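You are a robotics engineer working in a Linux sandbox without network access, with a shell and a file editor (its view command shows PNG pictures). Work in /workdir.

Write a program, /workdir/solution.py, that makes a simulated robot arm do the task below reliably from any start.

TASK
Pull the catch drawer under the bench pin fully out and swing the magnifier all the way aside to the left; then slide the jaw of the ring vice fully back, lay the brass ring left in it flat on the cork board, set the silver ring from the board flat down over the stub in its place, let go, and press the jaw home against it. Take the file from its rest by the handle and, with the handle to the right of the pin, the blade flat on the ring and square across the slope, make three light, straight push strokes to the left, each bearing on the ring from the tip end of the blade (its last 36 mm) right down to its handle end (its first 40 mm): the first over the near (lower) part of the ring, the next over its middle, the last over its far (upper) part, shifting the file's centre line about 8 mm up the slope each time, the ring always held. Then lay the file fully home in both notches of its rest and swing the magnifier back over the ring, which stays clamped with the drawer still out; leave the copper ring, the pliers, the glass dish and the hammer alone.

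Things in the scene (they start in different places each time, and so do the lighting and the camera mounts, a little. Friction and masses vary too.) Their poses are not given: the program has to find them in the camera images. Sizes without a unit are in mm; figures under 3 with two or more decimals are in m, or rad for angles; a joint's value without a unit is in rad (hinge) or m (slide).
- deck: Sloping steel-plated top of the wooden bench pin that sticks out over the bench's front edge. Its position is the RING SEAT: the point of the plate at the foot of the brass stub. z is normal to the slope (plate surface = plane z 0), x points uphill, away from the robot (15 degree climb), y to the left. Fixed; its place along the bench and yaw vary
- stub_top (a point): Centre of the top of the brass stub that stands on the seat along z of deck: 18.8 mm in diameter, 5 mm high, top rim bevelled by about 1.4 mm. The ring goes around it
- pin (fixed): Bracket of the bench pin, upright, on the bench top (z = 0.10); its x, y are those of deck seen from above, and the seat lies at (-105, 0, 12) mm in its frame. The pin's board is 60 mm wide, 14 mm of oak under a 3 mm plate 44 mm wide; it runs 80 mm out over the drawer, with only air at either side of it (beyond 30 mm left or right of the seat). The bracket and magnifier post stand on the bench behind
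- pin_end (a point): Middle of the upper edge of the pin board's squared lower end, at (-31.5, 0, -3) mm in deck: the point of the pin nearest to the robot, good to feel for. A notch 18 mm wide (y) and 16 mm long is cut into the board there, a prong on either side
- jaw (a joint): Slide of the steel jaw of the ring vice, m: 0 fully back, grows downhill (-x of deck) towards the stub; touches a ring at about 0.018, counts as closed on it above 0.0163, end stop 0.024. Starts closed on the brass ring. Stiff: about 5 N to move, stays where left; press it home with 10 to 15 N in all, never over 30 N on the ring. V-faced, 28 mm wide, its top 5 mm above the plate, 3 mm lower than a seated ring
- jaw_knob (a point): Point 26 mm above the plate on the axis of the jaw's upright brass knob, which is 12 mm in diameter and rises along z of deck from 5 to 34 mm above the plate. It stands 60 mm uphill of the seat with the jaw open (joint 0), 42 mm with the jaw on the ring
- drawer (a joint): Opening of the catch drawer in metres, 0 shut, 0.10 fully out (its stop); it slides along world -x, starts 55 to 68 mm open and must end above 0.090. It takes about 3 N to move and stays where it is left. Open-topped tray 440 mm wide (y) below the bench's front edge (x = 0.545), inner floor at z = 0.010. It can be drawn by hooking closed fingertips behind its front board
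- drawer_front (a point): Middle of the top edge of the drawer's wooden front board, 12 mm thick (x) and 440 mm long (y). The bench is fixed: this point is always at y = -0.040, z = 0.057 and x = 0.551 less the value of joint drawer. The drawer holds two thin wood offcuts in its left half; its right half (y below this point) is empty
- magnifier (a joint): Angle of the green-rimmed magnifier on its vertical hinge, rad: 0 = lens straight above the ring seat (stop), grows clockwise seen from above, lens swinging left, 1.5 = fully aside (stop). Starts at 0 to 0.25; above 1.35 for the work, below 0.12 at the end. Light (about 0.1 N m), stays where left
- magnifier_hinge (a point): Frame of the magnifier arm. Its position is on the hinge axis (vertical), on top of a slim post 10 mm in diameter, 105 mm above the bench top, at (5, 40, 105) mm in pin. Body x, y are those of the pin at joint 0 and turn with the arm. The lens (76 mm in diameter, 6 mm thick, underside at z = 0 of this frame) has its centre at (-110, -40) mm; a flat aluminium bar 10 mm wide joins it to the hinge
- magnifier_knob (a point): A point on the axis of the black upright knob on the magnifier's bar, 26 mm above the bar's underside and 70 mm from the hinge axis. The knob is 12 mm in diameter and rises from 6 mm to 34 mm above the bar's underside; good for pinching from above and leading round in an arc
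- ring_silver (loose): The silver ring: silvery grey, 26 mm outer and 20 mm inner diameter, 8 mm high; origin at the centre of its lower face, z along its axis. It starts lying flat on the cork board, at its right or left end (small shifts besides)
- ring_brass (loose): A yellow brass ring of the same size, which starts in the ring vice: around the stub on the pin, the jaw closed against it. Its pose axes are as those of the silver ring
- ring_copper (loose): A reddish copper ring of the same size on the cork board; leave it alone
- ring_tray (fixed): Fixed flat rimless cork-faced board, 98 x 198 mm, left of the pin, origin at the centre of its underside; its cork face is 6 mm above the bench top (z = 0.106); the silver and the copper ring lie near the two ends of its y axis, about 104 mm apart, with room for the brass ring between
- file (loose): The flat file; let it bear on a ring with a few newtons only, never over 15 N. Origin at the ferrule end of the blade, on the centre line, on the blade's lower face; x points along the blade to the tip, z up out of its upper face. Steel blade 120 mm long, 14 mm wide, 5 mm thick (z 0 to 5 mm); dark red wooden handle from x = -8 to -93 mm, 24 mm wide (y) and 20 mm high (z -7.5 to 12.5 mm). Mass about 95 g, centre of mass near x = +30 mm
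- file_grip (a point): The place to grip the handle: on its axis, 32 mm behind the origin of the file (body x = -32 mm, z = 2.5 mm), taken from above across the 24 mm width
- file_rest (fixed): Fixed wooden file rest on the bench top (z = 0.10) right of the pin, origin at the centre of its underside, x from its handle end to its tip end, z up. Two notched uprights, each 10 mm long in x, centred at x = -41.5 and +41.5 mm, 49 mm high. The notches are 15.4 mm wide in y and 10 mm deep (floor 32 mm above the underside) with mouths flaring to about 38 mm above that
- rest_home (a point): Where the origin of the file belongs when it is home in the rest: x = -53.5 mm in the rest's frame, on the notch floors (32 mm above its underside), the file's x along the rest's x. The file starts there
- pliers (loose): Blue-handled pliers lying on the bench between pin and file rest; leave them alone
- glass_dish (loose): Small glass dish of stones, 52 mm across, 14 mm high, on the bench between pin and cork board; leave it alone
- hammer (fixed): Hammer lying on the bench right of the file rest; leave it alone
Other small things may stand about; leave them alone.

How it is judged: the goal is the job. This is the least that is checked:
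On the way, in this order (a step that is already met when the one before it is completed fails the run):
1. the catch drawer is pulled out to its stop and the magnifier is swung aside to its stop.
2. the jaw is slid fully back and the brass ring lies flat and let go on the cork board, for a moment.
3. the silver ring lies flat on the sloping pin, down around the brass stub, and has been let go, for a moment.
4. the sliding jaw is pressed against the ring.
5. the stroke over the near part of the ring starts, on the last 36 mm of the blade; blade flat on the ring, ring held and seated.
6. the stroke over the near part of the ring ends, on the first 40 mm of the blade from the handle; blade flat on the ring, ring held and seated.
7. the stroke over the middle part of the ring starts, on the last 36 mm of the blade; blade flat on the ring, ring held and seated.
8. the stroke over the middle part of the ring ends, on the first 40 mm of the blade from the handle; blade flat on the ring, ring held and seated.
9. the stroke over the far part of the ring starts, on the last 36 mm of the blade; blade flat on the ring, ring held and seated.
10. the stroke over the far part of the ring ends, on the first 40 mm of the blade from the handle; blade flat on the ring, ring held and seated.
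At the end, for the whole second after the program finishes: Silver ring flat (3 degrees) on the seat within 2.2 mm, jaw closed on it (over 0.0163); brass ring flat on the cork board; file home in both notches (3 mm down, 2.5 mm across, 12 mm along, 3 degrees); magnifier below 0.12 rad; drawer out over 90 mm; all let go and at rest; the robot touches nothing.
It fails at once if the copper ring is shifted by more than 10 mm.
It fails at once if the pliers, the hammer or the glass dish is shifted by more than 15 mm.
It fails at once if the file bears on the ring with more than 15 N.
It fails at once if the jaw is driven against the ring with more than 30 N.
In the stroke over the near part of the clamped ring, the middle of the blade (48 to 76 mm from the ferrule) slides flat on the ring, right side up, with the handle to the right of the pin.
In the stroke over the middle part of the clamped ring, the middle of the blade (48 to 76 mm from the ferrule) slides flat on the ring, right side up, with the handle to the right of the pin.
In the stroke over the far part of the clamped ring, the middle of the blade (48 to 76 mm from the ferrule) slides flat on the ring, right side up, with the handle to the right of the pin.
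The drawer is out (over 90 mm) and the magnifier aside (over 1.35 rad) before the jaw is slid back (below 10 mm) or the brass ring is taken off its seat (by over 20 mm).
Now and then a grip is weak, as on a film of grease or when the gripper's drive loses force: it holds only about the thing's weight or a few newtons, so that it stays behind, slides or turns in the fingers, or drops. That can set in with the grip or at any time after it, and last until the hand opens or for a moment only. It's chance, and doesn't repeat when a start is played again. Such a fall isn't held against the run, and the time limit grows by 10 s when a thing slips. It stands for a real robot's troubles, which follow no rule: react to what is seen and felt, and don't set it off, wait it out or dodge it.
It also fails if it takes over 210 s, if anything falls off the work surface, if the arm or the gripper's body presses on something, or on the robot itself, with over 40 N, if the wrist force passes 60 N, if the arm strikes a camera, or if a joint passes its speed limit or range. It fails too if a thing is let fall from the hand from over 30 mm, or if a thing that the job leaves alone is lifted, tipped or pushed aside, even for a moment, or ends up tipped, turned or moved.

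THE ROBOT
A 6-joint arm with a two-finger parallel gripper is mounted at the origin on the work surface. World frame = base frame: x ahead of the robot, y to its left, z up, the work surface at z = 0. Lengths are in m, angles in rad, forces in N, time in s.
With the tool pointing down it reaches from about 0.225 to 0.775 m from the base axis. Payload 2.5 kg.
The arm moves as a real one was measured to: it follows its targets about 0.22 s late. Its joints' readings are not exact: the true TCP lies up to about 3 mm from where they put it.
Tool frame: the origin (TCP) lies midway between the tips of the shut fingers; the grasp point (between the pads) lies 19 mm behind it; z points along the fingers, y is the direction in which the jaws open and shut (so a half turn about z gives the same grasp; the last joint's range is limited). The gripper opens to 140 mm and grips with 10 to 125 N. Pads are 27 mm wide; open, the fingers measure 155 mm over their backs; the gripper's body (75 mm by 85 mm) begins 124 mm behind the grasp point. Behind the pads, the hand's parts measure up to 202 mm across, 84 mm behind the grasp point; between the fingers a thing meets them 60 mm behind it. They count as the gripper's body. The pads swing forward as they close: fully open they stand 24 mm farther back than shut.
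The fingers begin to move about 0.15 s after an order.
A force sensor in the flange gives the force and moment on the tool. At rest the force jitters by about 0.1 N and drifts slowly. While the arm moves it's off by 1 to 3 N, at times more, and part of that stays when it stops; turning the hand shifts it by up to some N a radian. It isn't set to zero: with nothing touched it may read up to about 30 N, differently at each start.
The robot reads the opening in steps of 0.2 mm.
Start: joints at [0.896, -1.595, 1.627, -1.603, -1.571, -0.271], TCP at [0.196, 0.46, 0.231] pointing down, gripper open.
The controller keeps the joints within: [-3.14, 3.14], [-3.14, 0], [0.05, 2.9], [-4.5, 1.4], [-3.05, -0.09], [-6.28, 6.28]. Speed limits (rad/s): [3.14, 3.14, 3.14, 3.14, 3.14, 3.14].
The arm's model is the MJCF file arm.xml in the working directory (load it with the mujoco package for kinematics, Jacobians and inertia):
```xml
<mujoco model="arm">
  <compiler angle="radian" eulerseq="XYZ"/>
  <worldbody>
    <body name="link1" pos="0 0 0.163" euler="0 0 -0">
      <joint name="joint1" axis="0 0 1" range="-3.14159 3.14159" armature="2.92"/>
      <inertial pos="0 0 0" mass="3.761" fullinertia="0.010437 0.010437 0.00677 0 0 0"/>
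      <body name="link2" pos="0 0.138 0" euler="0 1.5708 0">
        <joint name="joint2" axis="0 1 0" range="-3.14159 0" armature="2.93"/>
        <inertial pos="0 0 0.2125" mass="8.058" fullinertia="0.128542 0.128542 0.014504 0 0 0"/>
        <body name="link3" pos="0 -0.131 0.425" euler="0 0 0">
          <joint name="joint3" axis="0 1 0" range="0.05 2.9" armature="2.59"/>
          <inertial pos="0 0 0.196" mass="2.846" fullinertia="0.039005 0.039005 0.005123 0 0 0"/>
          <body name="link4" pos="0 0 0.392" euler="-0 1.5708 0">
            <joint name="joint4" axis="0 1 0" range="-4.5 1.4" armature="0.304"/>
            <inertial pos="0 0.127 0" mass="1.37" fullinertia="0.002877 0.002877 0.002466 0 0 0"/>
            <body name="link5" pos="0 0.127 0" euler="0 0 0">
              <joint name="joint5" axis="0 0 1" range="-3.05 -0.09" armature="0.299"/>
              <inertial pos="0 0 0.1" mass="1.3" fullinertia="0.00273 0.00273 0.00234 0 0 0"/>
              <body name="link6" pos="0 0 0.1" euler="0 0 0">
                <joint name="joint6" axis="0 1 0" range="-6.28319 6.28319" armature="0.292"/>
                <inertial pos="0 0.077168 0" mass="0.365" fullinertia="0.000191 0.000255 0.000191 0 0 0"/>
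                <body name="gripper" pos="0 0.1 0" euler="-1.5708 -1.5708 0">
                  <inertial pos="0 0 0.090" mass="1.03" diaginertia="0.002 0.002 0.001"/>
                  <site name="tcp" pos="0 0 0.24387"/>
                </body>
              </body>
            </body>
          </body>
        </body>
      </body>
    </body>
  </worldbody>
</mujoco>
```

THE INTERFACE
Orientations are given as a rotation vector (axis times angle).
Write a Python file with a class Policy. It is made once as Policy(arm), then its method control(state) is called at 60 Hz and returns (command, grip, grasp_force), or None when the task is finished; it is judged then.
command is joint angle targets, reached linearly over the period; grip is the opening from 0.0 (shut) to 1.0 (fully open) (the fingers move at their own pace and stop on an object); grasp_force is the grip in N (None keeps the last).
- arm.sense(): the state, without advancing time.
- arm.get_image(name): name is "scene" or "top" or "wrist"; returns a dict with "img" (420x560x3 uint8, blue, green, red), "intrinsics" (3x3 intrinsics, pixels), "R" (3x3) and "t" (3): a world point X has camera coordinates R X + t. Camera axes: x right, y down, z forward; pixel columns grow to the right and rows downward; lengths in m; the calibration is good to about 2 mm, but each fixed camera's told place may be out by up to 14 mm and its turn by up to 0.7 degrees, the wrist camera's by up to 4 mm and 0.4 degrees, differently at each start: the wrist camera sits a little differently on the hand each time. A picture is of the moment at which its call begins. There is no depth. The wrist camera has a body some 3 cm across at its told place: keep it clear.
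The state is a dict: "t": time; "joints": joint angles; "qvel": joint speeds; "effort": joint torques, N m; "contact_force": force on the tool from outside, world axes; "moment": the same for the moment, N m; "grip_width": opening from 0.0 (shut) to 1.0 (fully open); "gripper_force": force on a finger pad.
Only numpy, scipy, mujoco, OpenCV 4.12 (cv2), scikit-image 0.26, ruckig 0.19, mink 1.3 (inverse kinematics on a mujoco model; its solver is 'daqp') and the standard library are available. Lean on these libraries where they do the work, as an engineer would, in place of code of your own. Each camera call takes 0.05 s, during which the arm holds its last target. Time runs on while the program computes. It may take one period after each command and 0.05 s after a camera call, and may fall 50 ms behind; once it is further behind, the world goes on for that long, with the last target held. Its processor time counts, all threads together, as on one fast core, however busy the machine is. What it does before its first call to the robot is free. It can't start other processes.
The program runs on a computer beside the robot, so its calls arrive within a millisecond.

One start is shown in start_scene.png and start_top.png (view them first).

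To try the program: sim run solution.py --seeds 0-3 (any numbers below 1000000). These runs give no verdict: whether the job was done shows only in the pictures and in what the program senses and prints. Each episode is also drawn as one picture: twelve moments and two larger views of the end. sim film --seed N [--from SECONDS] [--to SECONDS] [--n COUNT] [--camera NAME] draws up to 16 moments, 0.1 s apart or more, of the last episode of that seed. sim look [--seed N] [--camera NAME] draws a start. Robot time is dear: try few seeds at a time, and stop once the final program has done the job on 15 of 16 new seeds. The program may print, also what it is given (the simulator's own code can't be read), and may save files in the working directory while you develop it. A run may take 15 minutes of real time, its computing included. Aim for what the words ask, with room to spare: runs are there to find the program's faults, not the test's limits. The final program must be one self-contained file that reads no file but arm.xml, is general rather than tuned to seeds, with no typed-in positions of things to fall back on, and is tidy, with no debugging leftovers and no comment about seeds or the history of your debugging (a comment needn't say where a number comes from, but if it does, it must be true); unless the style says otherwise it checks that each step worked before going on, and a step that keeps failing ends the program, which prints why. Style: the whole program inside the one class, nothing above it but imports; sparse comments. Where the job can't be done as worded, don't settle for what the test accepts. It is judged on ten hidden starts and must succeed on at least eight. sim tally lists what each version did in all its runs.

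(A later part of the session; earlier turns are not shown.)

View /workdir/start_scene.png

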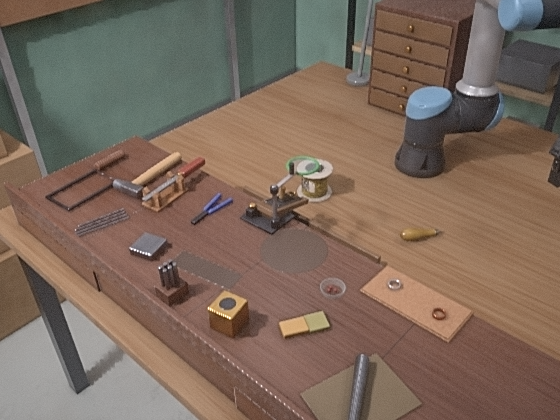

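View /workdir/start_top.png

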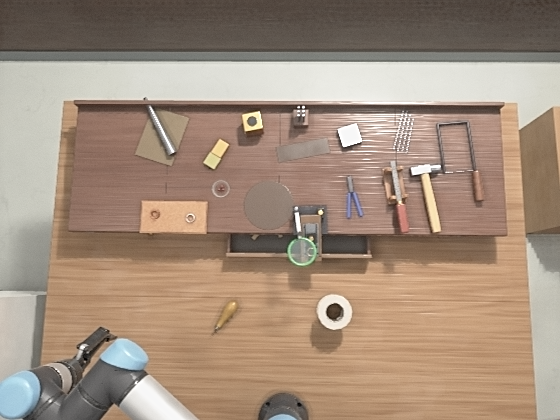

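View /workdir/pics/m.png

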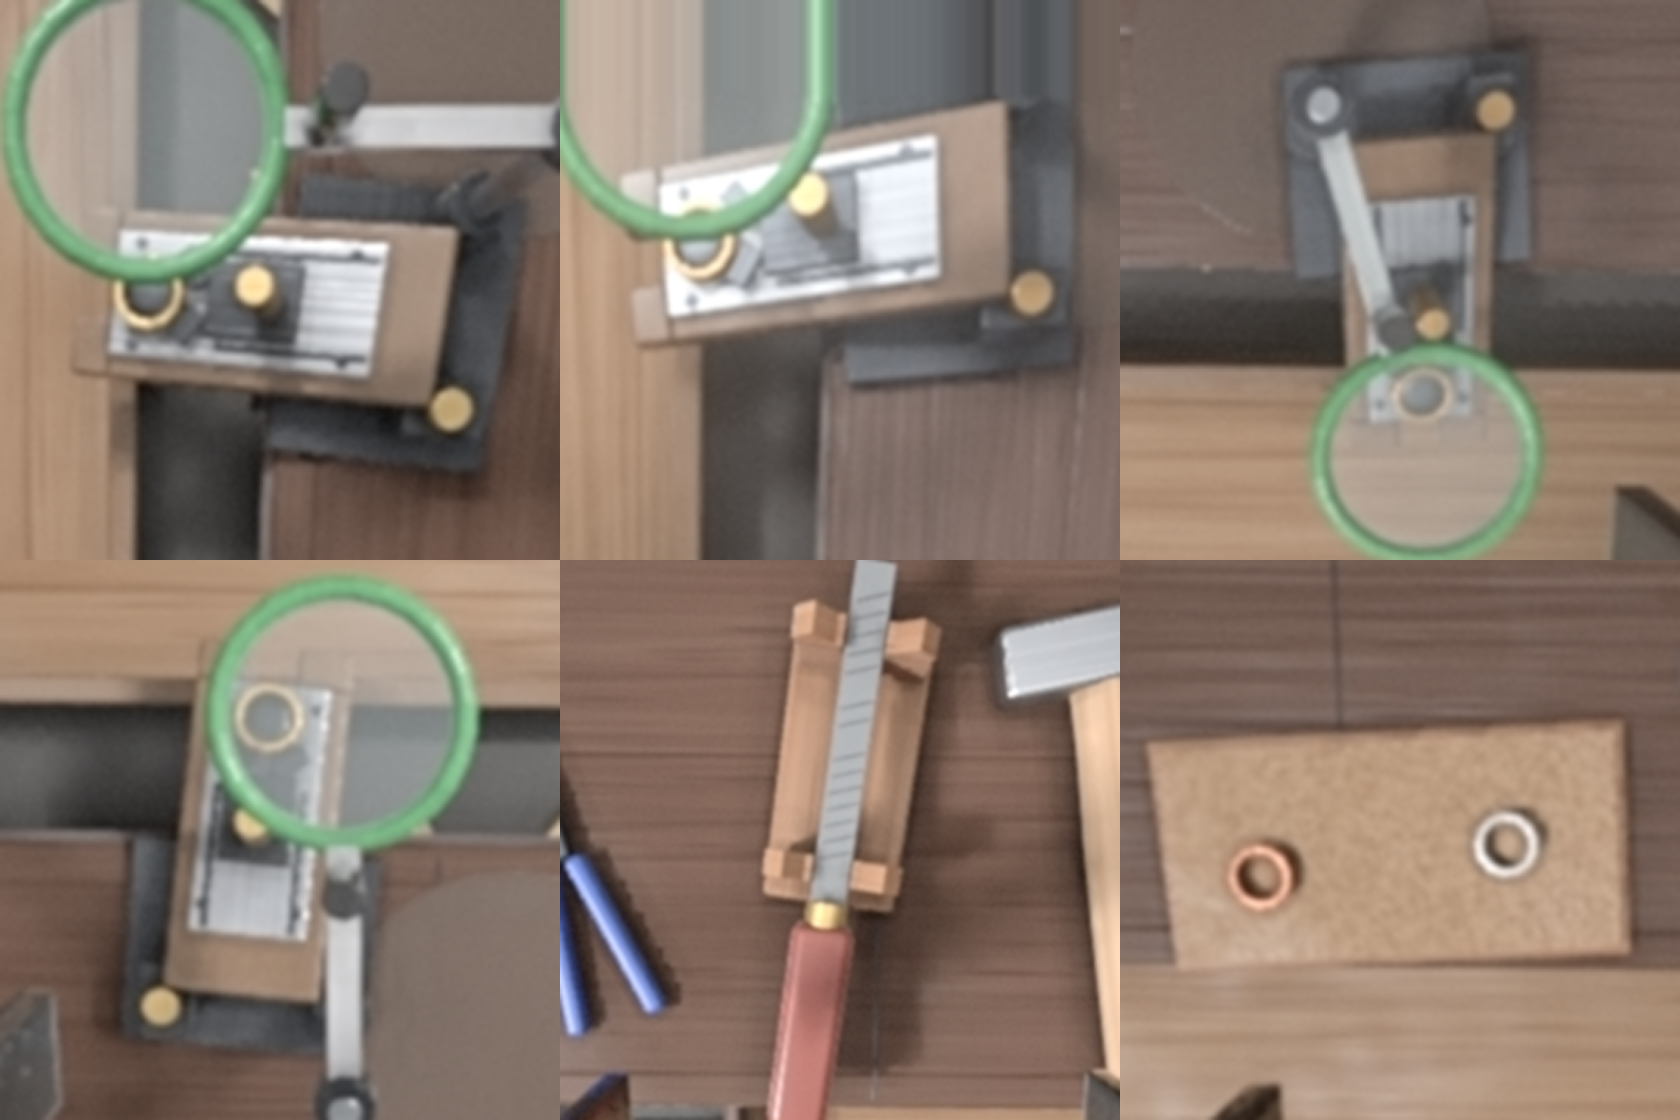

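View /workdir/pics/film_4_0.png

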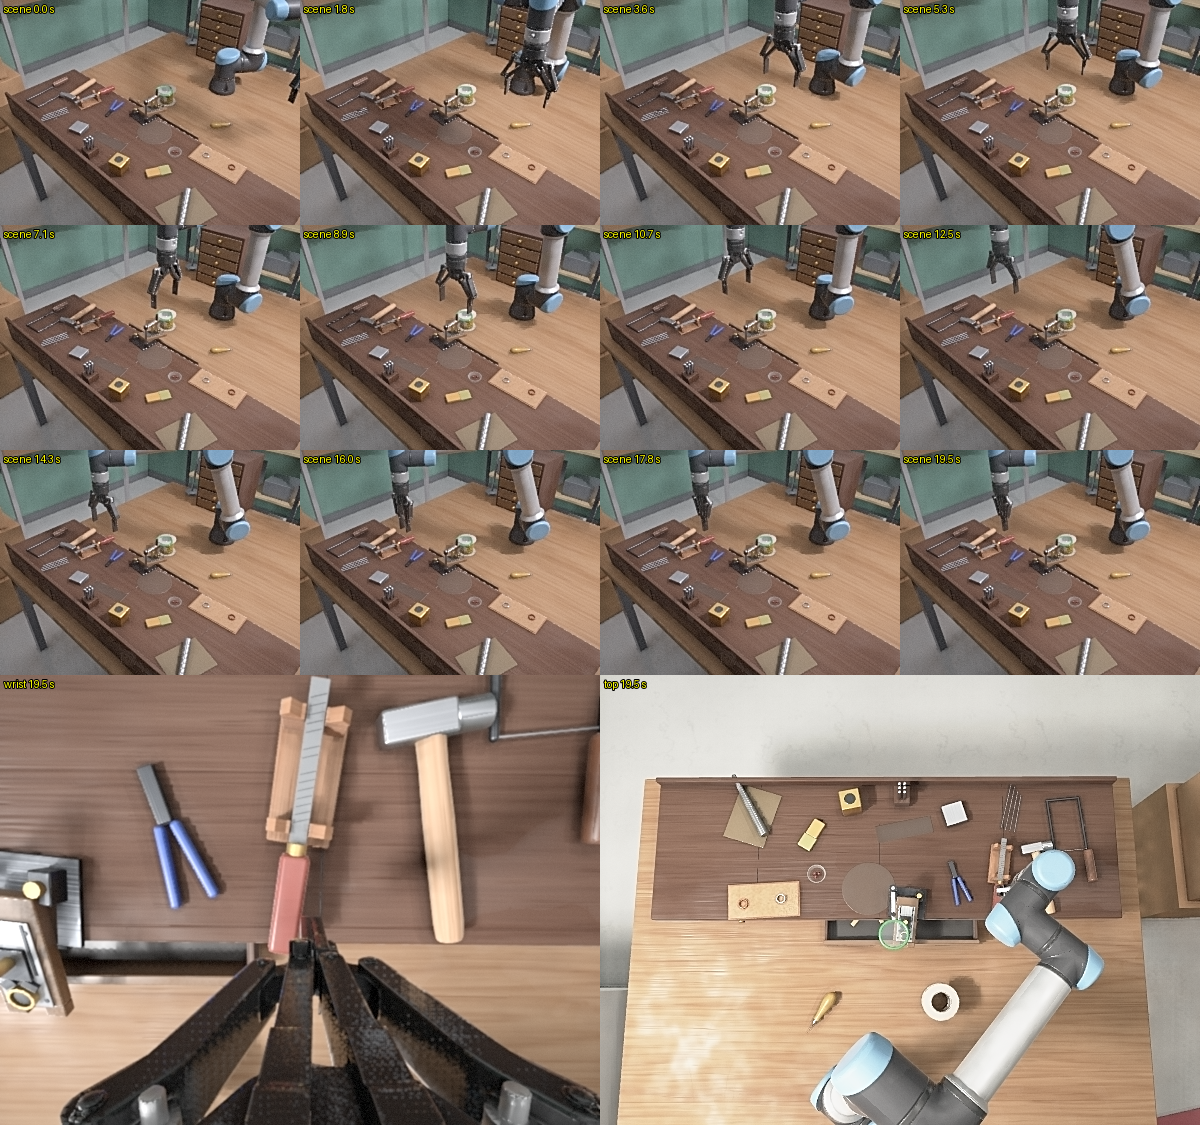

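```bash
cd /workdir; cat > dev/cal.py <<'E'
import pickle,cv2,numpy as np,sys
from scipy.optimize import least_squares
from scipy.spatial.transform import Rotation as Rot
from scipy.ndimage import map_coordinates
np.set_printoptions(precision=3,suppress=True)
def cam(v,c):
    D=Rot.from_rotvec(c[:3]).as_matrix(); return D@v['R'],D@v['t']+c[3:6]
def proj(v,X,c):
    R,t=cam(v,c); x=(X@R.T+t)@v['intrinsics'].T; return x[...,:2]/x[...,2:]
def back(v,uv,z,c):
    R,t=cam(v,c); C=-R.T@t; d=np.c_[uv,np.ones(len(uv))]@np.linalg.inv(v['intrinsics']).T@R; return C+d*((z-C[2])/d[:,2:])
for f in ('data/s1_6284.pkl','data/s1_1731.pkl'):
    S=pickle.load(open(f,'rb'))[0]; obs=[]
    for i in (4,5,6,7):
        v=S[i]; im=v['img'].astype(np.float32); g=im[...,1]-np.maximum(im[...,0],im[...,2])
        y,x=np.nonzero(g>20); P=back(v,np.c_[x,y],0.208,np.zeros(6))
        c=least_squares(lambda c:np.hypot(*(P[:,:2]-c).T)-0.039,np.median(P[:,:2],0),loss='cauchy',f_scale=0.003).x
        a=np.linspace(0,2*np.pi,72,endpoint=False); r=np.linspace(0.031,0.047,33)
        X=np.stack([c[0]+np.outer(np.cos(a),r),c[1]+np.outer(np.sin(a),r),np.full((72,33),0.208)],-1)
        uv=proj(v,X,np.zeros(6)); w=map_coordinates(g,[uv[...,1],uv[...,0]],order=1,cval=np.nan); w=np.clip(w-8,0,None); ok=w.max(1)>10
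        obs.append((v,(uv*w[...,None]).sum(1)[ok]/w.sum(1)[ok,None])); print(c,ok.sum())
    def res(x):
        return np.r_[np.concatenate([np.hypot(*(back(v,uv,0.208,x)[:,:2]-x[6:8]).T)-x[8] for v,uv in obs])/0.001,x[:3]/0.004,x[3:6]/0.003]
    r=least_squares(res,np.r_[np.zeros(6),c,0.039],x_scale=0.001); print(r.x*1000,r.fun.std(),np.sqrt(np.diag(np.linalg.inv(r.jac.T@r.jac)))*1000*r.fun.std())
    v=S[2]; p,R=v['tcp']
    for sg in (-1,1): print(proj(v,p+R@np.array([[0.0135,sg*0.07,-0.024],[-0.0135,sg*0.07,-0.024]]),r.x))
    im=cv2.resize(v['img'],None,fx=4,fy=4,interpolation=cv2.INTER_CUBIC)
    for sg in (-1,1):
        for q in proj(v,p+R@np.array([[0.0135,sg*0.07,-0.024],[-0.0135,sg*0.07,-0.024]]),r.x): cv2.circle(im,tuple(int(k) for k in (q+.5)*4),2,(0,0,255),-1)
    cv2.imwrite('pics/f%s.png'%f[8],im[880:1200,500:1800])
cv2.imwrite('pics/m.png',np.vstack([cv2.imread('pics/f6.png'),cv2.imread('pics/f1.png')]))
E
python dev/cal.py
```

View /workdir/pics/m.png

```text
[ 0.488 -0.024] 72
[ 0.492 -0.027] 72
[ 0.495 -0.022] 72
[ 0.493 -0.023] 51
[ -1.8    -0.898   4.675   1.041   2.546  -2.48  491.825 -23.274  35.262] 0.2952436580018835 [0.887 0.982 0.459 0.305 0.276 0.139 0.034 0.032 0.022]
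Traceback (most recent call last):
  File "/workdir/dev/cal.py", line 26, in <module>
    for sg in (-1,1): print(proj(v,p+R@np.array([[0.0135,sg*0.07,-0.024],[-0.0135,sg*0.07,-0.024]]),r.x))
                                     ~^~~~~~~~~~~~~~~~~~~~~~~~~~~~~~~~~~~~~~~~~~~~~~~~~~~~~~~~~~~~~
ValueError: matmul: Input operand 1 has a mismatch in its core dimension 0, with gufunc signature (n?,k),(k,m?)->(n?,m?) (size 2 is different from 3)
```

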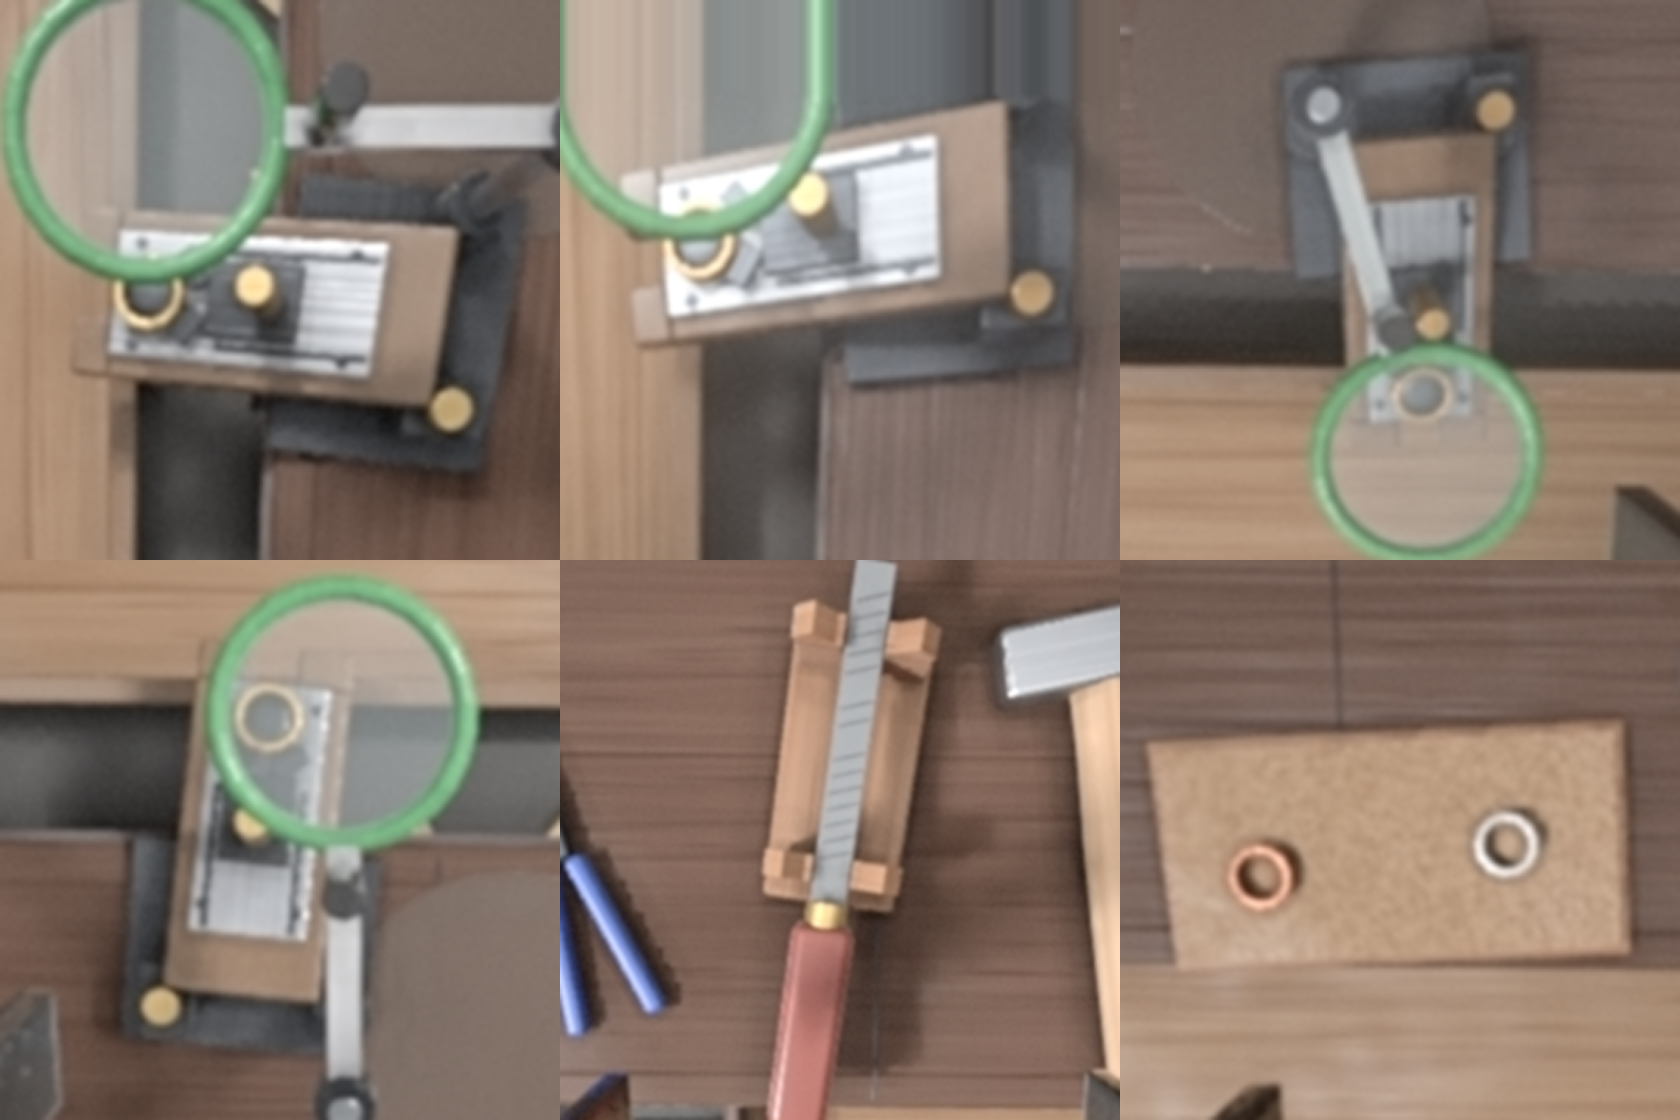

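```bash
cd /workdir; sed -i 's/p+R@np.array(\(\[\[0.0135,sg\*0.07,-0.024\],\[-0.0135,sg\*0.07,-0.024\]\]\))/p+np.array(\1)@R.T/; s/r=np.linspace(0.031,0.047,33)/r=np.linspace(0.028,0.043,33)/; s/-0.039,np.median/-0.035,np.median/' dev/cal.py; python dev/cal.py
```

View /workdir/pics/m.png

```text
[ 0.489 -0.024] 72
[ 0.492 -0.027] 72
[ 0.494 -0.022] 72
[ 0.493 -0.025] 55
[ -1.894  -0.857   4.78    1.027   2.499  -2.41  491.81  -23.276  35.26 ] 0.29284377928896854 [0.868 0.973 0.45  0.303 0.27  0.133 0.034 0.032 0.022]
[[181.326 237.465]
 [183.729 275.954]]
[[394.796 238.424]
 [391.422 276.871]]
[0.487 0.012] 72
[0.487 0.007] 72
[0.492 0.008] 72
[0.488 0.009] 33
[ -0.675  -2.629   4.953  -1.75    2.367  -2.597 489.714  10.403  35.258] 0.25953759773318186 [0.811 0.777 0.378 0.248 0.258 0.089 0.034 0.03  0.018]
[[176.384 236.886]
 [178.918 275.422]]
[[390.016 237.853]
 [386.732 276.302]]
```

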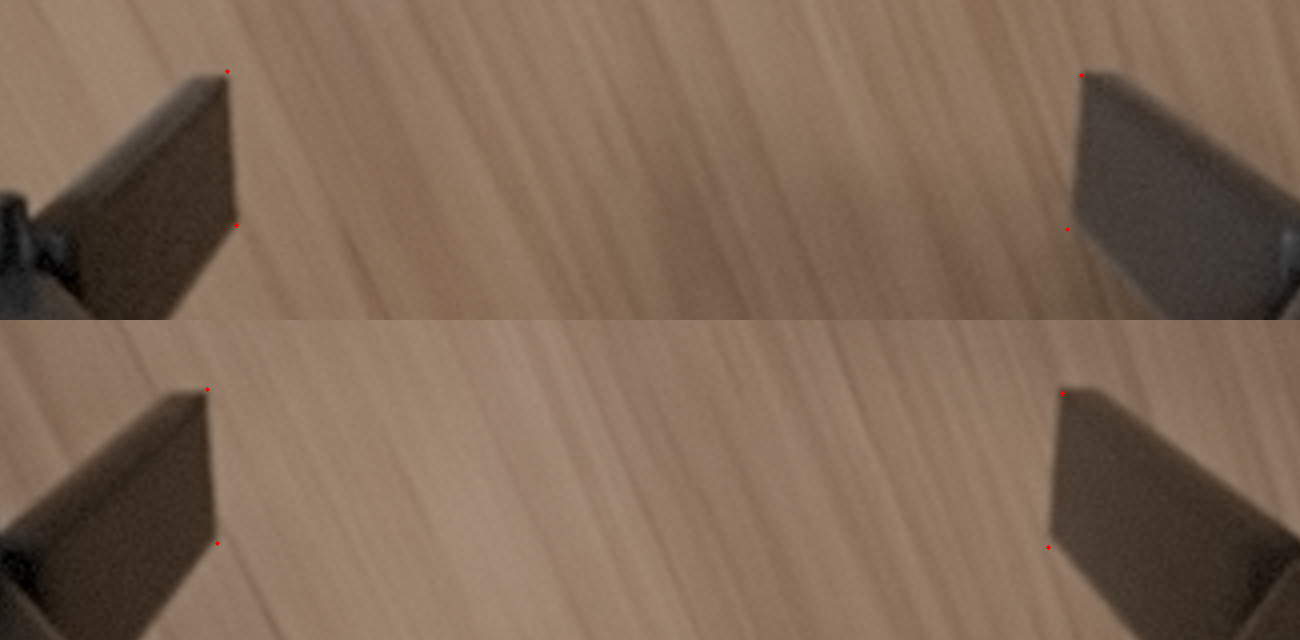

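```bash
cd /workdir; python -c "import matplotlib; print(matplotlib.__version__)"; cat > dev/pl.py <<'E'
import pickle,sys,numpy as np,cv2
def plot(t,Ys,names,fn='pics/m.png',W=1600,H=230):
    out=[]
    for Y,n in zip(Ys,names):
        Y=np.asarray(Y).reshape(len(t),-1); im=np.full((H,W,3),255,np.uint8); lo,hi=Y.min(),Y.max()+1e-9
        fx=lambda x:60+(x-t[0])/(t[-1]-t[0])*(W-70); fy=lambda y:H-18-(y-lo)/(hi-lo)*(H-30)
        for y in np.linspace(lo,hi,6): cv2.line(im,(60,int(fy(y))),(W,int(fy(y))),(220,)*3); cv2.putText(im,'%.4g'%y,(0,int(fy(y))),0,0.4,0)
        for x in np.linspace(t[0],t[-1],16): cv2.line(im,(int(fx(x)),0),(int(fx(x)),H),(220,)*3); cv2.putText(im,'%.1f'%x,(int(fx(x)),H-3),0,0.4,0)
        for k in range(Y.shape[1]): cv2.polylines(im,[np.c_[fx(t),fy(Y[:,k])].astype(np.int32)],False,[(0,0,255),(0,150,0),(255,0,0)][k%3],1,cv2.LINE_AA)
        cv2.putText(im,n,(70,14),0,0.5,0); out.append(im)
    cv2.imwrite(fn,np.vstack(out))
if __name__=='__main__':
    L=pickle.load(open(sys.argv[1],'rb'))[1]
    if len(sys.argv)>2: L=L[(L[:,0]>float(sys.argv[2]))&(L[:,0]<float(sys.argv[3]))]
    plot(L[:,0],[(L[:,4:7]-L[0,4:7])*1e3,np.clip((L[:,1:4]-L[:,4:7])*1e3,-3,3),L[:,7:10]-L[0,7:10],L[:,10:13]-L[0,10:13],np.c_[L[:,13]*140,L[:,14]]],['pos','cmd-meas','F','M','grip'])
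E
python dev/pl.py data/s1_6284.pkl
```

View /workdir/pics/m.png

```text
Traceback (most recent call last):
  File "<string>", line 1, in <module>
    import matplotlib; print(matplotlib.__version__)
    ^^^^^^^^^^^^^^^^^
ModuleNotFoundError: No module named 'matplotlib'
```

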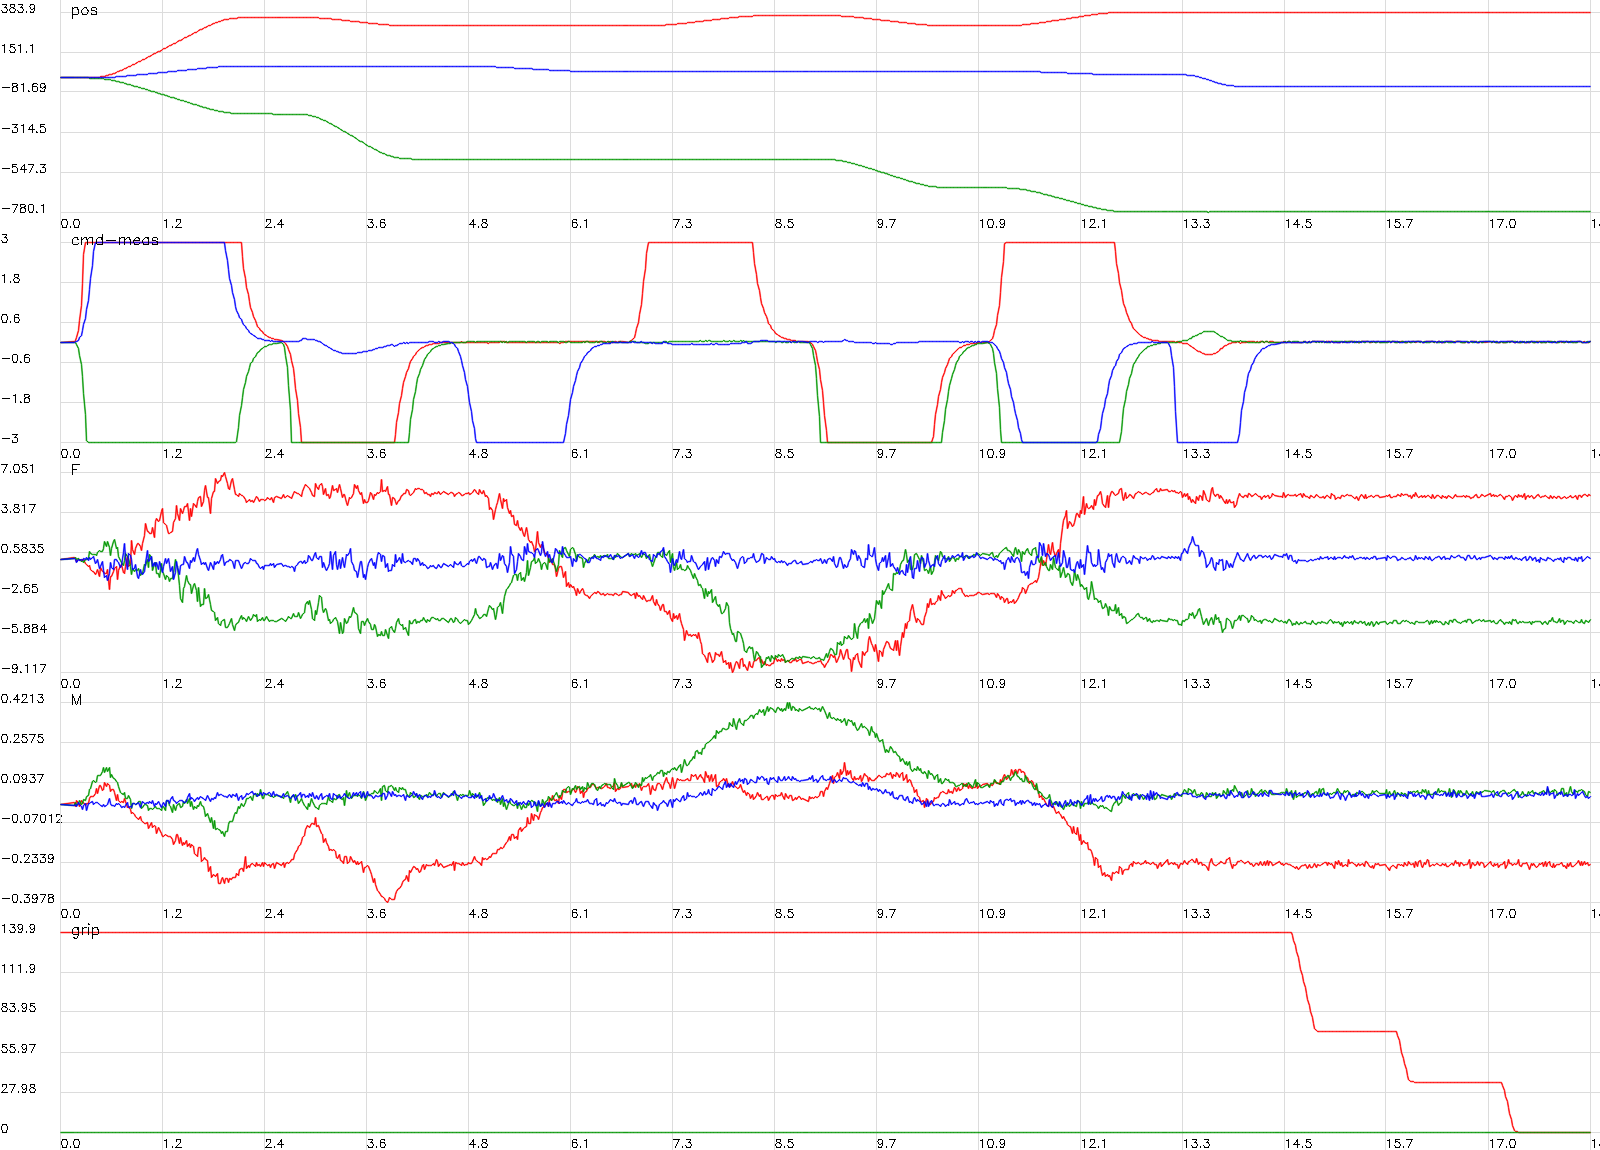

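```bash
cd /workdir; cat > solution.py <<'E'
from collections import deque

import cv2
import mink
import mujoco
import numpy as np
from ruckig import InputParameter, Ruckig, Trajectory
from scipy.ndimage import map_coordinates
from scipy.optimize import least_squares
from scipy.spatial.transform import Rotation


class Policy:
    """Every step is a generator that yields once per control period. Poses are 4x4 matrices."""

    DT = 1 / 60
    SPAN = 0.14
    PAD = 0.0135
    BENCH_Z = 0.10
    BENCH_EDGE = 0.545
    CORK_Z = 0.106
    SEAT_Z = 0.112
    LENS_Z = 0.208
    CLEAR_Z = 0.265
    SLOPE = np.radians(15)
    LENS_ARM = np.array([-0.110, -0.040, 0.0])
    RIM_RADIUS = 0.0353
    DOWN = np.diag([1.0, -1.0, -1.0, 1.0])
    UP = np.array([0.0, 0.0, 1.0])

    class Failure(Exception):
        pass

    def __init__(self, arm):
        self.arm = arm
        model = mujoco.MjModel.from_xml_path("arm.xml")
        self.goal = mink.Configuration(model)
        self.read = mink.Configuration(model)
        self.task = mink.FrameTask("tcp", "site", 1.0, 0.3)
        self.forces = deque(maxlen=12)
        self.opening, self.squeeze = self.SPAN, 20.0
        self.mount = np.zeros(6)
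        self.steps = None

    def control(self, state):
        self.state = state
        self.forces.append(state["contact_force"])
        if self.steps is None:
            self.goal.update(state["joints"])
            self.target = self.tcp()
            self.steps = self.job()
        try:
            next(self.steps)
        except StopIteration:
            return None
        except self.Failure as why:
            self.say(f"giving up: {why}")
            return None
        return self.goal.q, self.opening / self.SPAN, self.squeeze

    def say(self, text):
        print(f"[{self.state['t']:6.1f} s] {text}")

    # ---- geometry

    @staticmethod
    def frame(x=0.0, y=0.0, z=0.0, yaw=0.0, pitch=0.0):
        pose = np.eye(4)
        pose[:3, :3] = Rotation.from_euler("ZY", [yaw, pitch]).as_matrix()
        pose[:3, 3] = x, y, z
        return pose

    def hand(self, base, x=0.0, y=0.0, z=0.0, yaw=0.0):
        """Tool pose at a point of `base`, pointing down its z axis."""
        return base @ self.frame(x, y, z, yaw) @ self.DOWN

    @staticmethod
    def shifted(pose, offset):
        pose = pose.copy()
        pose[:3, 3] += offset
        return pose

    @staticmethod
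    def apply(pose, points):
        return np.asarray(points) @ pose[:3, :3].T + pose[:3, 3]

    @staticmethod
    def grid(xs, ys, z=0.0):
        return np.stack(np.broadcast_arrays(np.asarray(xs)[:, None], np.asarray(ys), z), -1)

    @staticmethod
    def polar(angles, radii):
        return np.stack([np.outer(np.cos(angles), radii), np.outer(np.sin(angles), radii),
                         np.zeros((len(angles), len(radii)))], -1)

    # ---- motion

    def tcp(self):
        self.read.update(self.state["joints"])
        return self.read.get_transform_frame_to_world("tcp", "site").as_matrix()

    def width(self):
        return self.state["grip_width"] * self.SPAN

    def force(self, count=3):
        return np.mean(list(self.forces)[-count:], axis=0)

    def aim(self, pose):
        self.target = pose
        self.task.set_target(mink.SE3.from_matrix(pose))
        for _ in range(2):
            self.goal.integrate_inplace(mink.solve_ik(self.goal, [self.task], 1.0, "daqp", 1e-9, limits=[]), 1.0)

    def progress(self, length, speed, accel=1.2):
        """Jerk-limited fractions 0..1 of a path, one per period."""
        length = max(length, 1e-6)
        plan, path = InputParameter(1), Trajectory(1)
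        plan.current_position, plan.target_position = [0.0], [length]
        plan.max_velocity, plan.max_acceleration, plan.max_jerk = [speed], [accel], [12 * accel]
        Ruckig(1).calculate(plan, path)
        for tick in range(1, int(path.duration / self.DT) + 2):
            yield path.at_time(min(tick * self.DT, path.duration))[0][0] / length

    def move(self, pose, speed=0.35, accel=1.2):
        start = self.target
        offset = pose[:3, 3] - start[:3, 3]
        turn = Rotation.from_matrix(pose[:3, :3] @ start[:3, :3].T).as_rotvec()
        for u in self.progress(max(np.linalg.norm(offset), 0.17 * np.linalg.norm(turn)), speed, accel):
            step = self.shifted(start, u * offset)
            step[:3, :3] = Rotation.from_rotvec(u * turn).as_matrix() @ start[:3, :3]
            self.aim(step)
            yield

    def wait(self, seconds):
        for _ in range(round(seconds / self.DT)):
            yield

    def settle(self):
        for _ in range(60):
            if np.abs(self.state["joints"] - self.goal.q).max() < 4e-4:
                return
            yield

    def travel(self, pose):
        """Go over the top of the magnifier to `pose`."""
        if self.target[2, 3] < self.CLEAR_Z:
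            yield from self.move(self.shifted(self.target, self.UP * (self.CLEAR_Z - self.target[2, 3])))
        yield from self.move(self.shifted(pose, self.UP * max(self.CLEAR_Z - pose[2, 3], 0.0)))
        yield from self.move(pose)

    def fingers(self, opening, squeeze=None):
        self.opening, self.squeeze = opening, squeeze or self.squeeze
        yield from self.wait(0.3)
        for _ in range(20):
            before = self.width()
            yield from self.wait(0.1)
            if abs(self.width() - before) < 0.0003:
                return

    def tare(self):
        yield from self.settle()
        yield from self.wait(0.15)
        self.zero = self.force(10)

    def feel(self, direction, distance, speed, limit):
        """Advance until resisted with `limit` newtons and stop there; tells whether it was."""
        start = self.target
        for gone in np.arange(0.0, distance + 0.3 * speed, speed * self.DT):
            if (self.zero - self.force()) @ direction > limit:
                gone = (self.tcp() - start)[:3, 3] @ direction
                self.aim(self.shifted(start, gone * direction))
                return True
            self.aim(self.shifted(start, min(gone, distance) * direction))
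            yield
        return False

    # ---- vision

    def look(self, name="wrist"):
        view = self.arm.get_image(name)
        blue, green, red = cv2.split(view["img"].astype(np.float32))
        total = blue + green + red + 30
        view.update(wrist=name == "wrist", light=total / 3, green=(green - np.maximum(blue, red)) / total,
                    warm=(red - blue) / total, yellow=(green - blue) / total, red=(red - green) / total)
        return view

    def look_from(self, pose):
        yield from self.move(pose)
        yield from self.settle()
        return self.look()

    def camera(self, view, mount=None):
        mount = (self.mount if mount is None else mount) * view["wrist"]
        turn = Rotation.from_rotvec(mount[:3]).as_matrix()
        return turn @ view["R"], turn @ view["t"] + mount[3:6]

    def project(self, view, points):
        turn, shift = self.camera(view)
        pixels = (points @ turn.T + shift) @ view["intrinsics"].T
        return pixels[..., :2] / pixels[..., 2:]

    def on_level(self, view, pixels, z, mount=None):
        turn, shift = self.camera(view, mount)
        eye = -turn.T @ shift
        rays = np.c_[pixels, np.ones(len(pixels))] @ np.linalg.inv(view["intrinsics"]).T @ turn
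        return eye + rays * (z - eye[2]) / rays[:, 2:]

    def sample(self, view, channel, base, points):
        pixels = self.project(view, self.apply(base, points))
        return map_coordinates(view[channel], [pixels[..., 1], pixels[..., 0]], order=1, mode="nearest")

    def find_circle(self, view, channel, base, reach, radius, band, step):
        """Best place within `reach` of `base`, in its xy plane, for a band that outshines its surroundings."""
        size = int((radius + 2 * band) / step) + 1
        xs, ys = (np.arange(-int(r / step) - size, int(r / step) + size + 1) * step for r in reach)
        picture = self.sample(view, channel, base, self.grid(xs, ys))
        span = np.arange(-size, size + 1) * step
        off = np.abs(np.hypot(span[:, None], span) - radius)
        inside = np.clip((band / 2 - off) / step + 0.5, 0, 1)
        around = np.clip((1.5 * band - off) / step + 0.5, 0, 1) - inside
        kernel = (inside / inside.sum() - around / around.sum()).astype(np.float32)
        score = cv2.matchTemplate(picture, kernel, cv2.TM_CCORR)
        i, j = np.unravel_index(score.argmax(), score.shape)
        return base @ self.frame(xs[i + size], ys[j + size]), score[i, j]

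    def find_lens(self, view, near, reach):
        lens, score = self.find_circle(view, "green", near, reach, self.RIM_RADIUS, 0.006, 0.002)
        if score < 0.02:
            raise self.Failure("the magnifier's rim is not to be seen")
        return lens

    def rim_pixels(self, view, lens):
        rays = self.polar(np.linspace(0, 2 * np.pi, 72, endpoint=False), self.RIM_RADIUS + np.linspace(-0.007, 0.007, 29))
        pixels = self.project(view, self.apply(lens, rays))
        weight = np.clip(self.sample(view, "green", lens, rays) - 0.02, 0, None)
        seen = (weight.max(1) > 0.03) & ((pixels > 1) & (pixels < np.array(view["img"].shape[1::-1]) - 2)).all((1, 2))
        return (pixels * weight[..., None]).sum(1)[seen] / weight.sum(1)[seen, None]

    def rim_misfit(self, view, pixels, centre, mount=None):
        return np.linalg.norm(self.on_level(view, pixels, self.LENS_Z, mount)[:, :2] - centre, axis=1) - self.RIM_RADIUS

    # ---- the job

    def survey(self):
        """Calibrate the wrist camera's mount on the lens rim, then find hinge and pin."""
        top = self.look("top")
        lens = self.find_lens(top, self.frame(self.BENCH_EDGE, 0.0, self.LENS_Z), (0.15, 0.35))
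        yield from self.move(self.shifted(self.target, self.UP * (self.CLEAR_Z - self.target[2, 3])))
        views, rims = [], []
        for x, y, z, yaw in ((0.03, 0.08, 0.07, 0.5), (0.0, 0.0, 0.05, 0.5), (-0.03, 0.0, 0.05, 0.0),
                             (0.0, 0.03, 0.05, -0.5), (0.04, -0.06, 0.10, -0.5), (-0.02, -0.09, 0.07, 0.0)):
            view = yield from self.look_from(self.hand(lens, x, y, z, yaw * np.pi))
            lens = self.find_lens(view, lens, (0.05, 0.05))
            views.append(view)
            rims.append(self.rim_pixels(view, lens))

        def misfit(x):
            rim = [self.rim_misfit(view, pixels, x[6:], x[:6]) for view, pixels in zip(views, rims)]
            return np.r_[np.concatenate(rim) / 0.001, x[:3] / 0.004, x[3:6] / 0.003]

        fit = least_squares(misfit, np.r_[self.mount, lens[:2, 3]], x_scale=0.001, loss="soft_l1")
        if fit.fun.std() > 1.0:
            raise self.Failure("the views of the lens do not agree")
        self.mount, lens = fit.x[:6], self.frame(*fit.x[6:], self.LENS_Z)
        self.say(f'mount {self.mount*1000} {fit.fun.std()}') #DBG

        def bar(angle):
            base, along = lens @ self.frame(z=0.003, yaw=angle), np.arange(0.062, 0.104, 0.002)
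            return sum(self.sample(view, "light", base, self.grid(along, [-0.004, -0.002, 0.002, 0.004])).mean()
                       - self.sample(view, "light", base, self.grid(along, [-0.008, -0.006, 0.006, 0.008])).mean()
                       for view in views[1:4])

        angle = self.best(bar, np.arange(-0.6, 1.0, 0.02))
        self.hinge = self.apply(lens @ self.frame(yaw=angle), [np.linalg.norm(self.LENS_ARM), 0.0, 0.0])
        home = np.arctan2(*-self.LENS_ARM[1::-1])

        def deck(yaw):
            seat = self.apply(self.frame(*self.hinge, yaw), self.LENS_ARM)
            return self.frame(*seat[:2], self.SEAT_Z, yaw, -self.SLOPE)

        def plate(yaw):
            along = np.arange(-0.010, 0.080, 0.003)
            return sum(self.sample(view, "warm", deck(yaw), self.grid(along, [-0.027, -0.024, 0.024, 0.027])).mean()
                       - self.sample(view, "warm", deck(yaw), self.grid(along, [-0.020, -0.017, 0.017, 0.020])).mean()
                       for view in views[1:4])

        self.pin_yaw = self.best(plate, angle - home + np.arange(-0.1, 0.36, 0.02))
        self.deck = deck(self.pin_yaw)
        self.swing = self.pin_yaw + home - angle
        self.say(f"seat at {self.deck[:2, 3].round(4)}, yaw {self.pin_yaw:.3f}, magnifier at {self.swing:.2f}")

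    @staticmethod
    def best(score, values):
        """Where `score` peaks: a scan of `values`, then a finer one."""
        coarse = max(values, key=score)
        return max(coarse + (values[1] - values[0]) * np.linspace(-1, 1, 15), key=score)

    def pull_drawer(self):
        back_shut, stroke, out = 0.557, 0.10, np.array([-1.0, 0.0, 0.0])
        hook = self.hand(np.eye(4), (back_shut - 0.055 + self.BENCH_EDGE) / 2, -0.19, 0.044)
        stop = back_shut - stroke + self.PAD
        self.opening = 0.0
        for _ in range(2):
            yield from self.travel(self.shifted(hook, 0.07 * self.UP))
            yield from self.tare()
            if (yield from self.feel(-self.UP, 0.07, 0.06, 8.0)):
                raise self.Failure("something is in the way behind the drawer's front")
            yield from self.feel(out, hook[0, 3] - stop - 0.006, 0.04, 12.0)
            stopped = yield from self.feel(out, 0.016, 0.008, 9.0)
            short = self.target[0, 3] - stop
            yield from self.move(self.shifted(self.target, -0.008 * out))
            if stopped and abs(short) < 0.006:
                self.say(f"drawer out, its stop felt {short * 1000:+.1f} mm from where it belongs")
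                return
        raise self.Failure("the drawer does not come out to its stop")

    def at_knob(self, swing):
        bar = self.pin_yaw - swing + np.arctan2(*-self.LENS_ARM[1::-1])
        return self.hand(self.frame(*self.hinge, bar), -0.070, 0.0, 0.012)

    def swing_magnifier(self, goal):
        for _ in range(3):
            self.opening = 0.04
            yield from self.travel(self.at_knob(self.swing))
            yield from self.settle()
            yield from self.fingers(0.0, 12.0)
            start, sign = self.swing, np.sign(goal - self.swing)
            for u in self.progress(0.07 * abs(goal - sign * 0.07 - start), 0.07, 0.3):
                self.aim(self.at_knob(start + u * (goal - sign * 0.07 - start)))
                yield
            yield from self.tare()
            yield from self.feel(-sign * self.target[:3, 1], 0.008, 0.008, 4.0)
            yield from self.fingers(0.03)
            yield from self.move(self.shifted(self.target, self.UP * (self.CLEAR_Z - self.target[2, 3])))
            view = yield from self.look_from(self.shifted(self.target, -0.06 * self.target[:3, 0]))
            lens = self.find_lens(view, self.frame(*self.hinge), (0.13, 0.13))
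            pixels = self.rim_pixels(view, lens)
            centre = least_squares(lambda c: self.rim_misfit(view, pixels, c) * 1000, lens[:2, 3], loss="soft_l1").x
            self.lens = self.frame(*centre, self.LENS_Z)
            self.swing = (self.pin_yaw + np.arctan2(*-self.LENS_ARM[1::-1])
                          - np.arctan2(*(self.hinge[:2] - centre)[::-1]))
            self.say(f"magnifier at {self.swing:.3f}")
            if abs(self.swing - goal) < 0.06:
                return
        raise self.Failure("the magnifier does not swing to its stop")

    def job(self):
        yield from self.survey()
        yield from self.pull_drawer()
        yield from self.swing_magnifier(1.5)
E
cat > dev/wrap.py <<'E'

import pickle, time as _time
Sol=Policy
class Dev(Sol):
    name='r'
    def __init__(s,arm):
        super().__init__(arm); s.shots=[]; s.log=[]; s.tag=None; np.set_printoptions(precision=4,suppress=True)
    def look(s,name='wrist'):
        v=super().look(name); c={k:v[k] for k in ('img','intrinsics','R','t','wrist')}
        c.update(t0=s.state['t'],tcp=s.tcp(),w=s.width(),mem={k:(x.copy() if hasattr(x,'copy') else x) for k,x in s.__dict__.items() if isinstance(x,(np.ndarray,float))}); s.shots.append(c); return v
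    def control(s,st):
        if s.tag is None: s.tag='%d'%int(abs(st['contact_force'][0])*1000)
        try: r=super().control(st)
        except Exception:
            import traceback; print(traceback.format_exc()); r=None
        s.log.append(np.r_[st['t'],s.target[:3,3],s.tcp()[:3,3],st['contact_force'],st['moment'],st['grip_width'],st['gripper_force'],st['joints']])
        if r is None: pickle.dump((s.shots,np.array(s.log)),open('data/%s_%s.pkl'%(s.name,s.tag),'wb')); print('tag',s.tag)
        return r
Policy=Dev
E
cat > dev/mk.sh <<'E'
cat solution.py dev/wrap.py $1 > dev/_run.py
E
cat > dev/p2.py <<'E'
class Policy(Dev):
    name='s2'
    def job(s):
        yield from Sol.job(s)
        s.opening=0.06
        D=s.deck
        yield from s.travel(s.hand(D,-0.071,-0.0065,0.05)); yield from s.settle(); s.look()
        yield from s.look_from(s.hand(D,-0.03,-0.0065,0.05))
        yield from s.look_from(s.hand(D,-0.03,0,0.02))
        s.opening=0.035
        yield from s.look_from(s.hand(D,0,0,0.016))
        yield from s.move(s.hand(D,0,0,0.006)); yield from s.tare()
        r=yield from s.feel(-D[:3,2],0.012,0.005,3); s.say(f'{r} {(np.linalg.inv(D)@s.target)[:3,3]}')
        yield from s.wait(0.8); s.look()
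        for k in range(3):
            yield from s.move(s.shifted(s.target,-0.0001*D[:3,2])); yield from s.wait(0.6)
        yield from s.move(s.hand(D,0,0,0.05))
        yield from s.travel(s.hand(np.eye(4),0.53,0.27,0.265)); yield from s.settle(); s.look()
        yield from s.look_from(s.hand(np.eye(4),0.52,0.27,0.15))
        yield from s.travel(s.hand(np.eye(4),0.58,-0.31,0.2)); yield from s.settle(); s.look()
E
sh dev/mk.sh dev/p2.py; sim run dev/_run.py --seeds 2-4
```

```text
seed 2: ran (46.1 s)
  peaks (forces smoothed over 0.04 s; joint_speed as a share of its limit): {'wrist_N': 15.77, 'joint_speed': 0.81}
  printed:
    [  11.1 s] mount [-0.4618  0.3023  9.0233  1.1332  2.8816 -0.8314] 0.4613723071117872
    [  11.1 s] seat at [ 0.4939 -0.051 ], yaw -0.069, magnifier at 0.23
    [  17.9 s] drawer out, its stop felt -1.4 mm from where it belongs
    [  26.6 s] magnifier at 1.514
    [  33.6 s] True [0.     0.     0.0041]
    tag 471
seed 3: ran (46.48 s)
  peaks (forces smoothed over 0.04 s; joint_speed as a share of its limit): {'wrist_N': 15.64, 'joint_speed': 0.84}
  printed:
    [  11.1 s] mount [-0.0845 -3.3866  5.5962  0.9003  0.9198 -4.3449] 0.4891158656138979
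    [  11.1 s] seat at [ 0.4925 -0.0668], yaw 0.023, magnifier at 0.19
    [  17.8 s] drawer out, its stop felt -1.4 mm from where it belongs
    [  26.8 s] magnifier at 1.505
    [  33.9 s] True [-0.      0.      0.0037]
    tag 5660
seed 4: ran (46.45 s)
  peaks (forces smoothed over 0.04 s; joint_speed as a share of its limit): {'wrist_N': 15.1, 'joint_speed': 0.79}
  printed:
    [  11.0 s] mount [-1.8937 -2.357   4.1398  0.6965 -1.3399  0.2683] 0.4437091221751081
    [  11.0 s] seat at [ 0.4979 -0.0292], yaw -0.077, magnifier at 0.13
    [  17.8 s] drawer out, its stop felt -1.4 mm from where it belongs
    [  26.9 s] magnifier at 1.510
    [  34.0 s] True [0.     0.     0.0039]
    tag 14185
seed 2 drawn, picture: /workdir/pics/film_7_2.png
seed 3 drawn, picture: /workdir/pics/film_7_3.png
seed 4 drawn, picture: /workdir/pics/film_7_4.png
3 run
```

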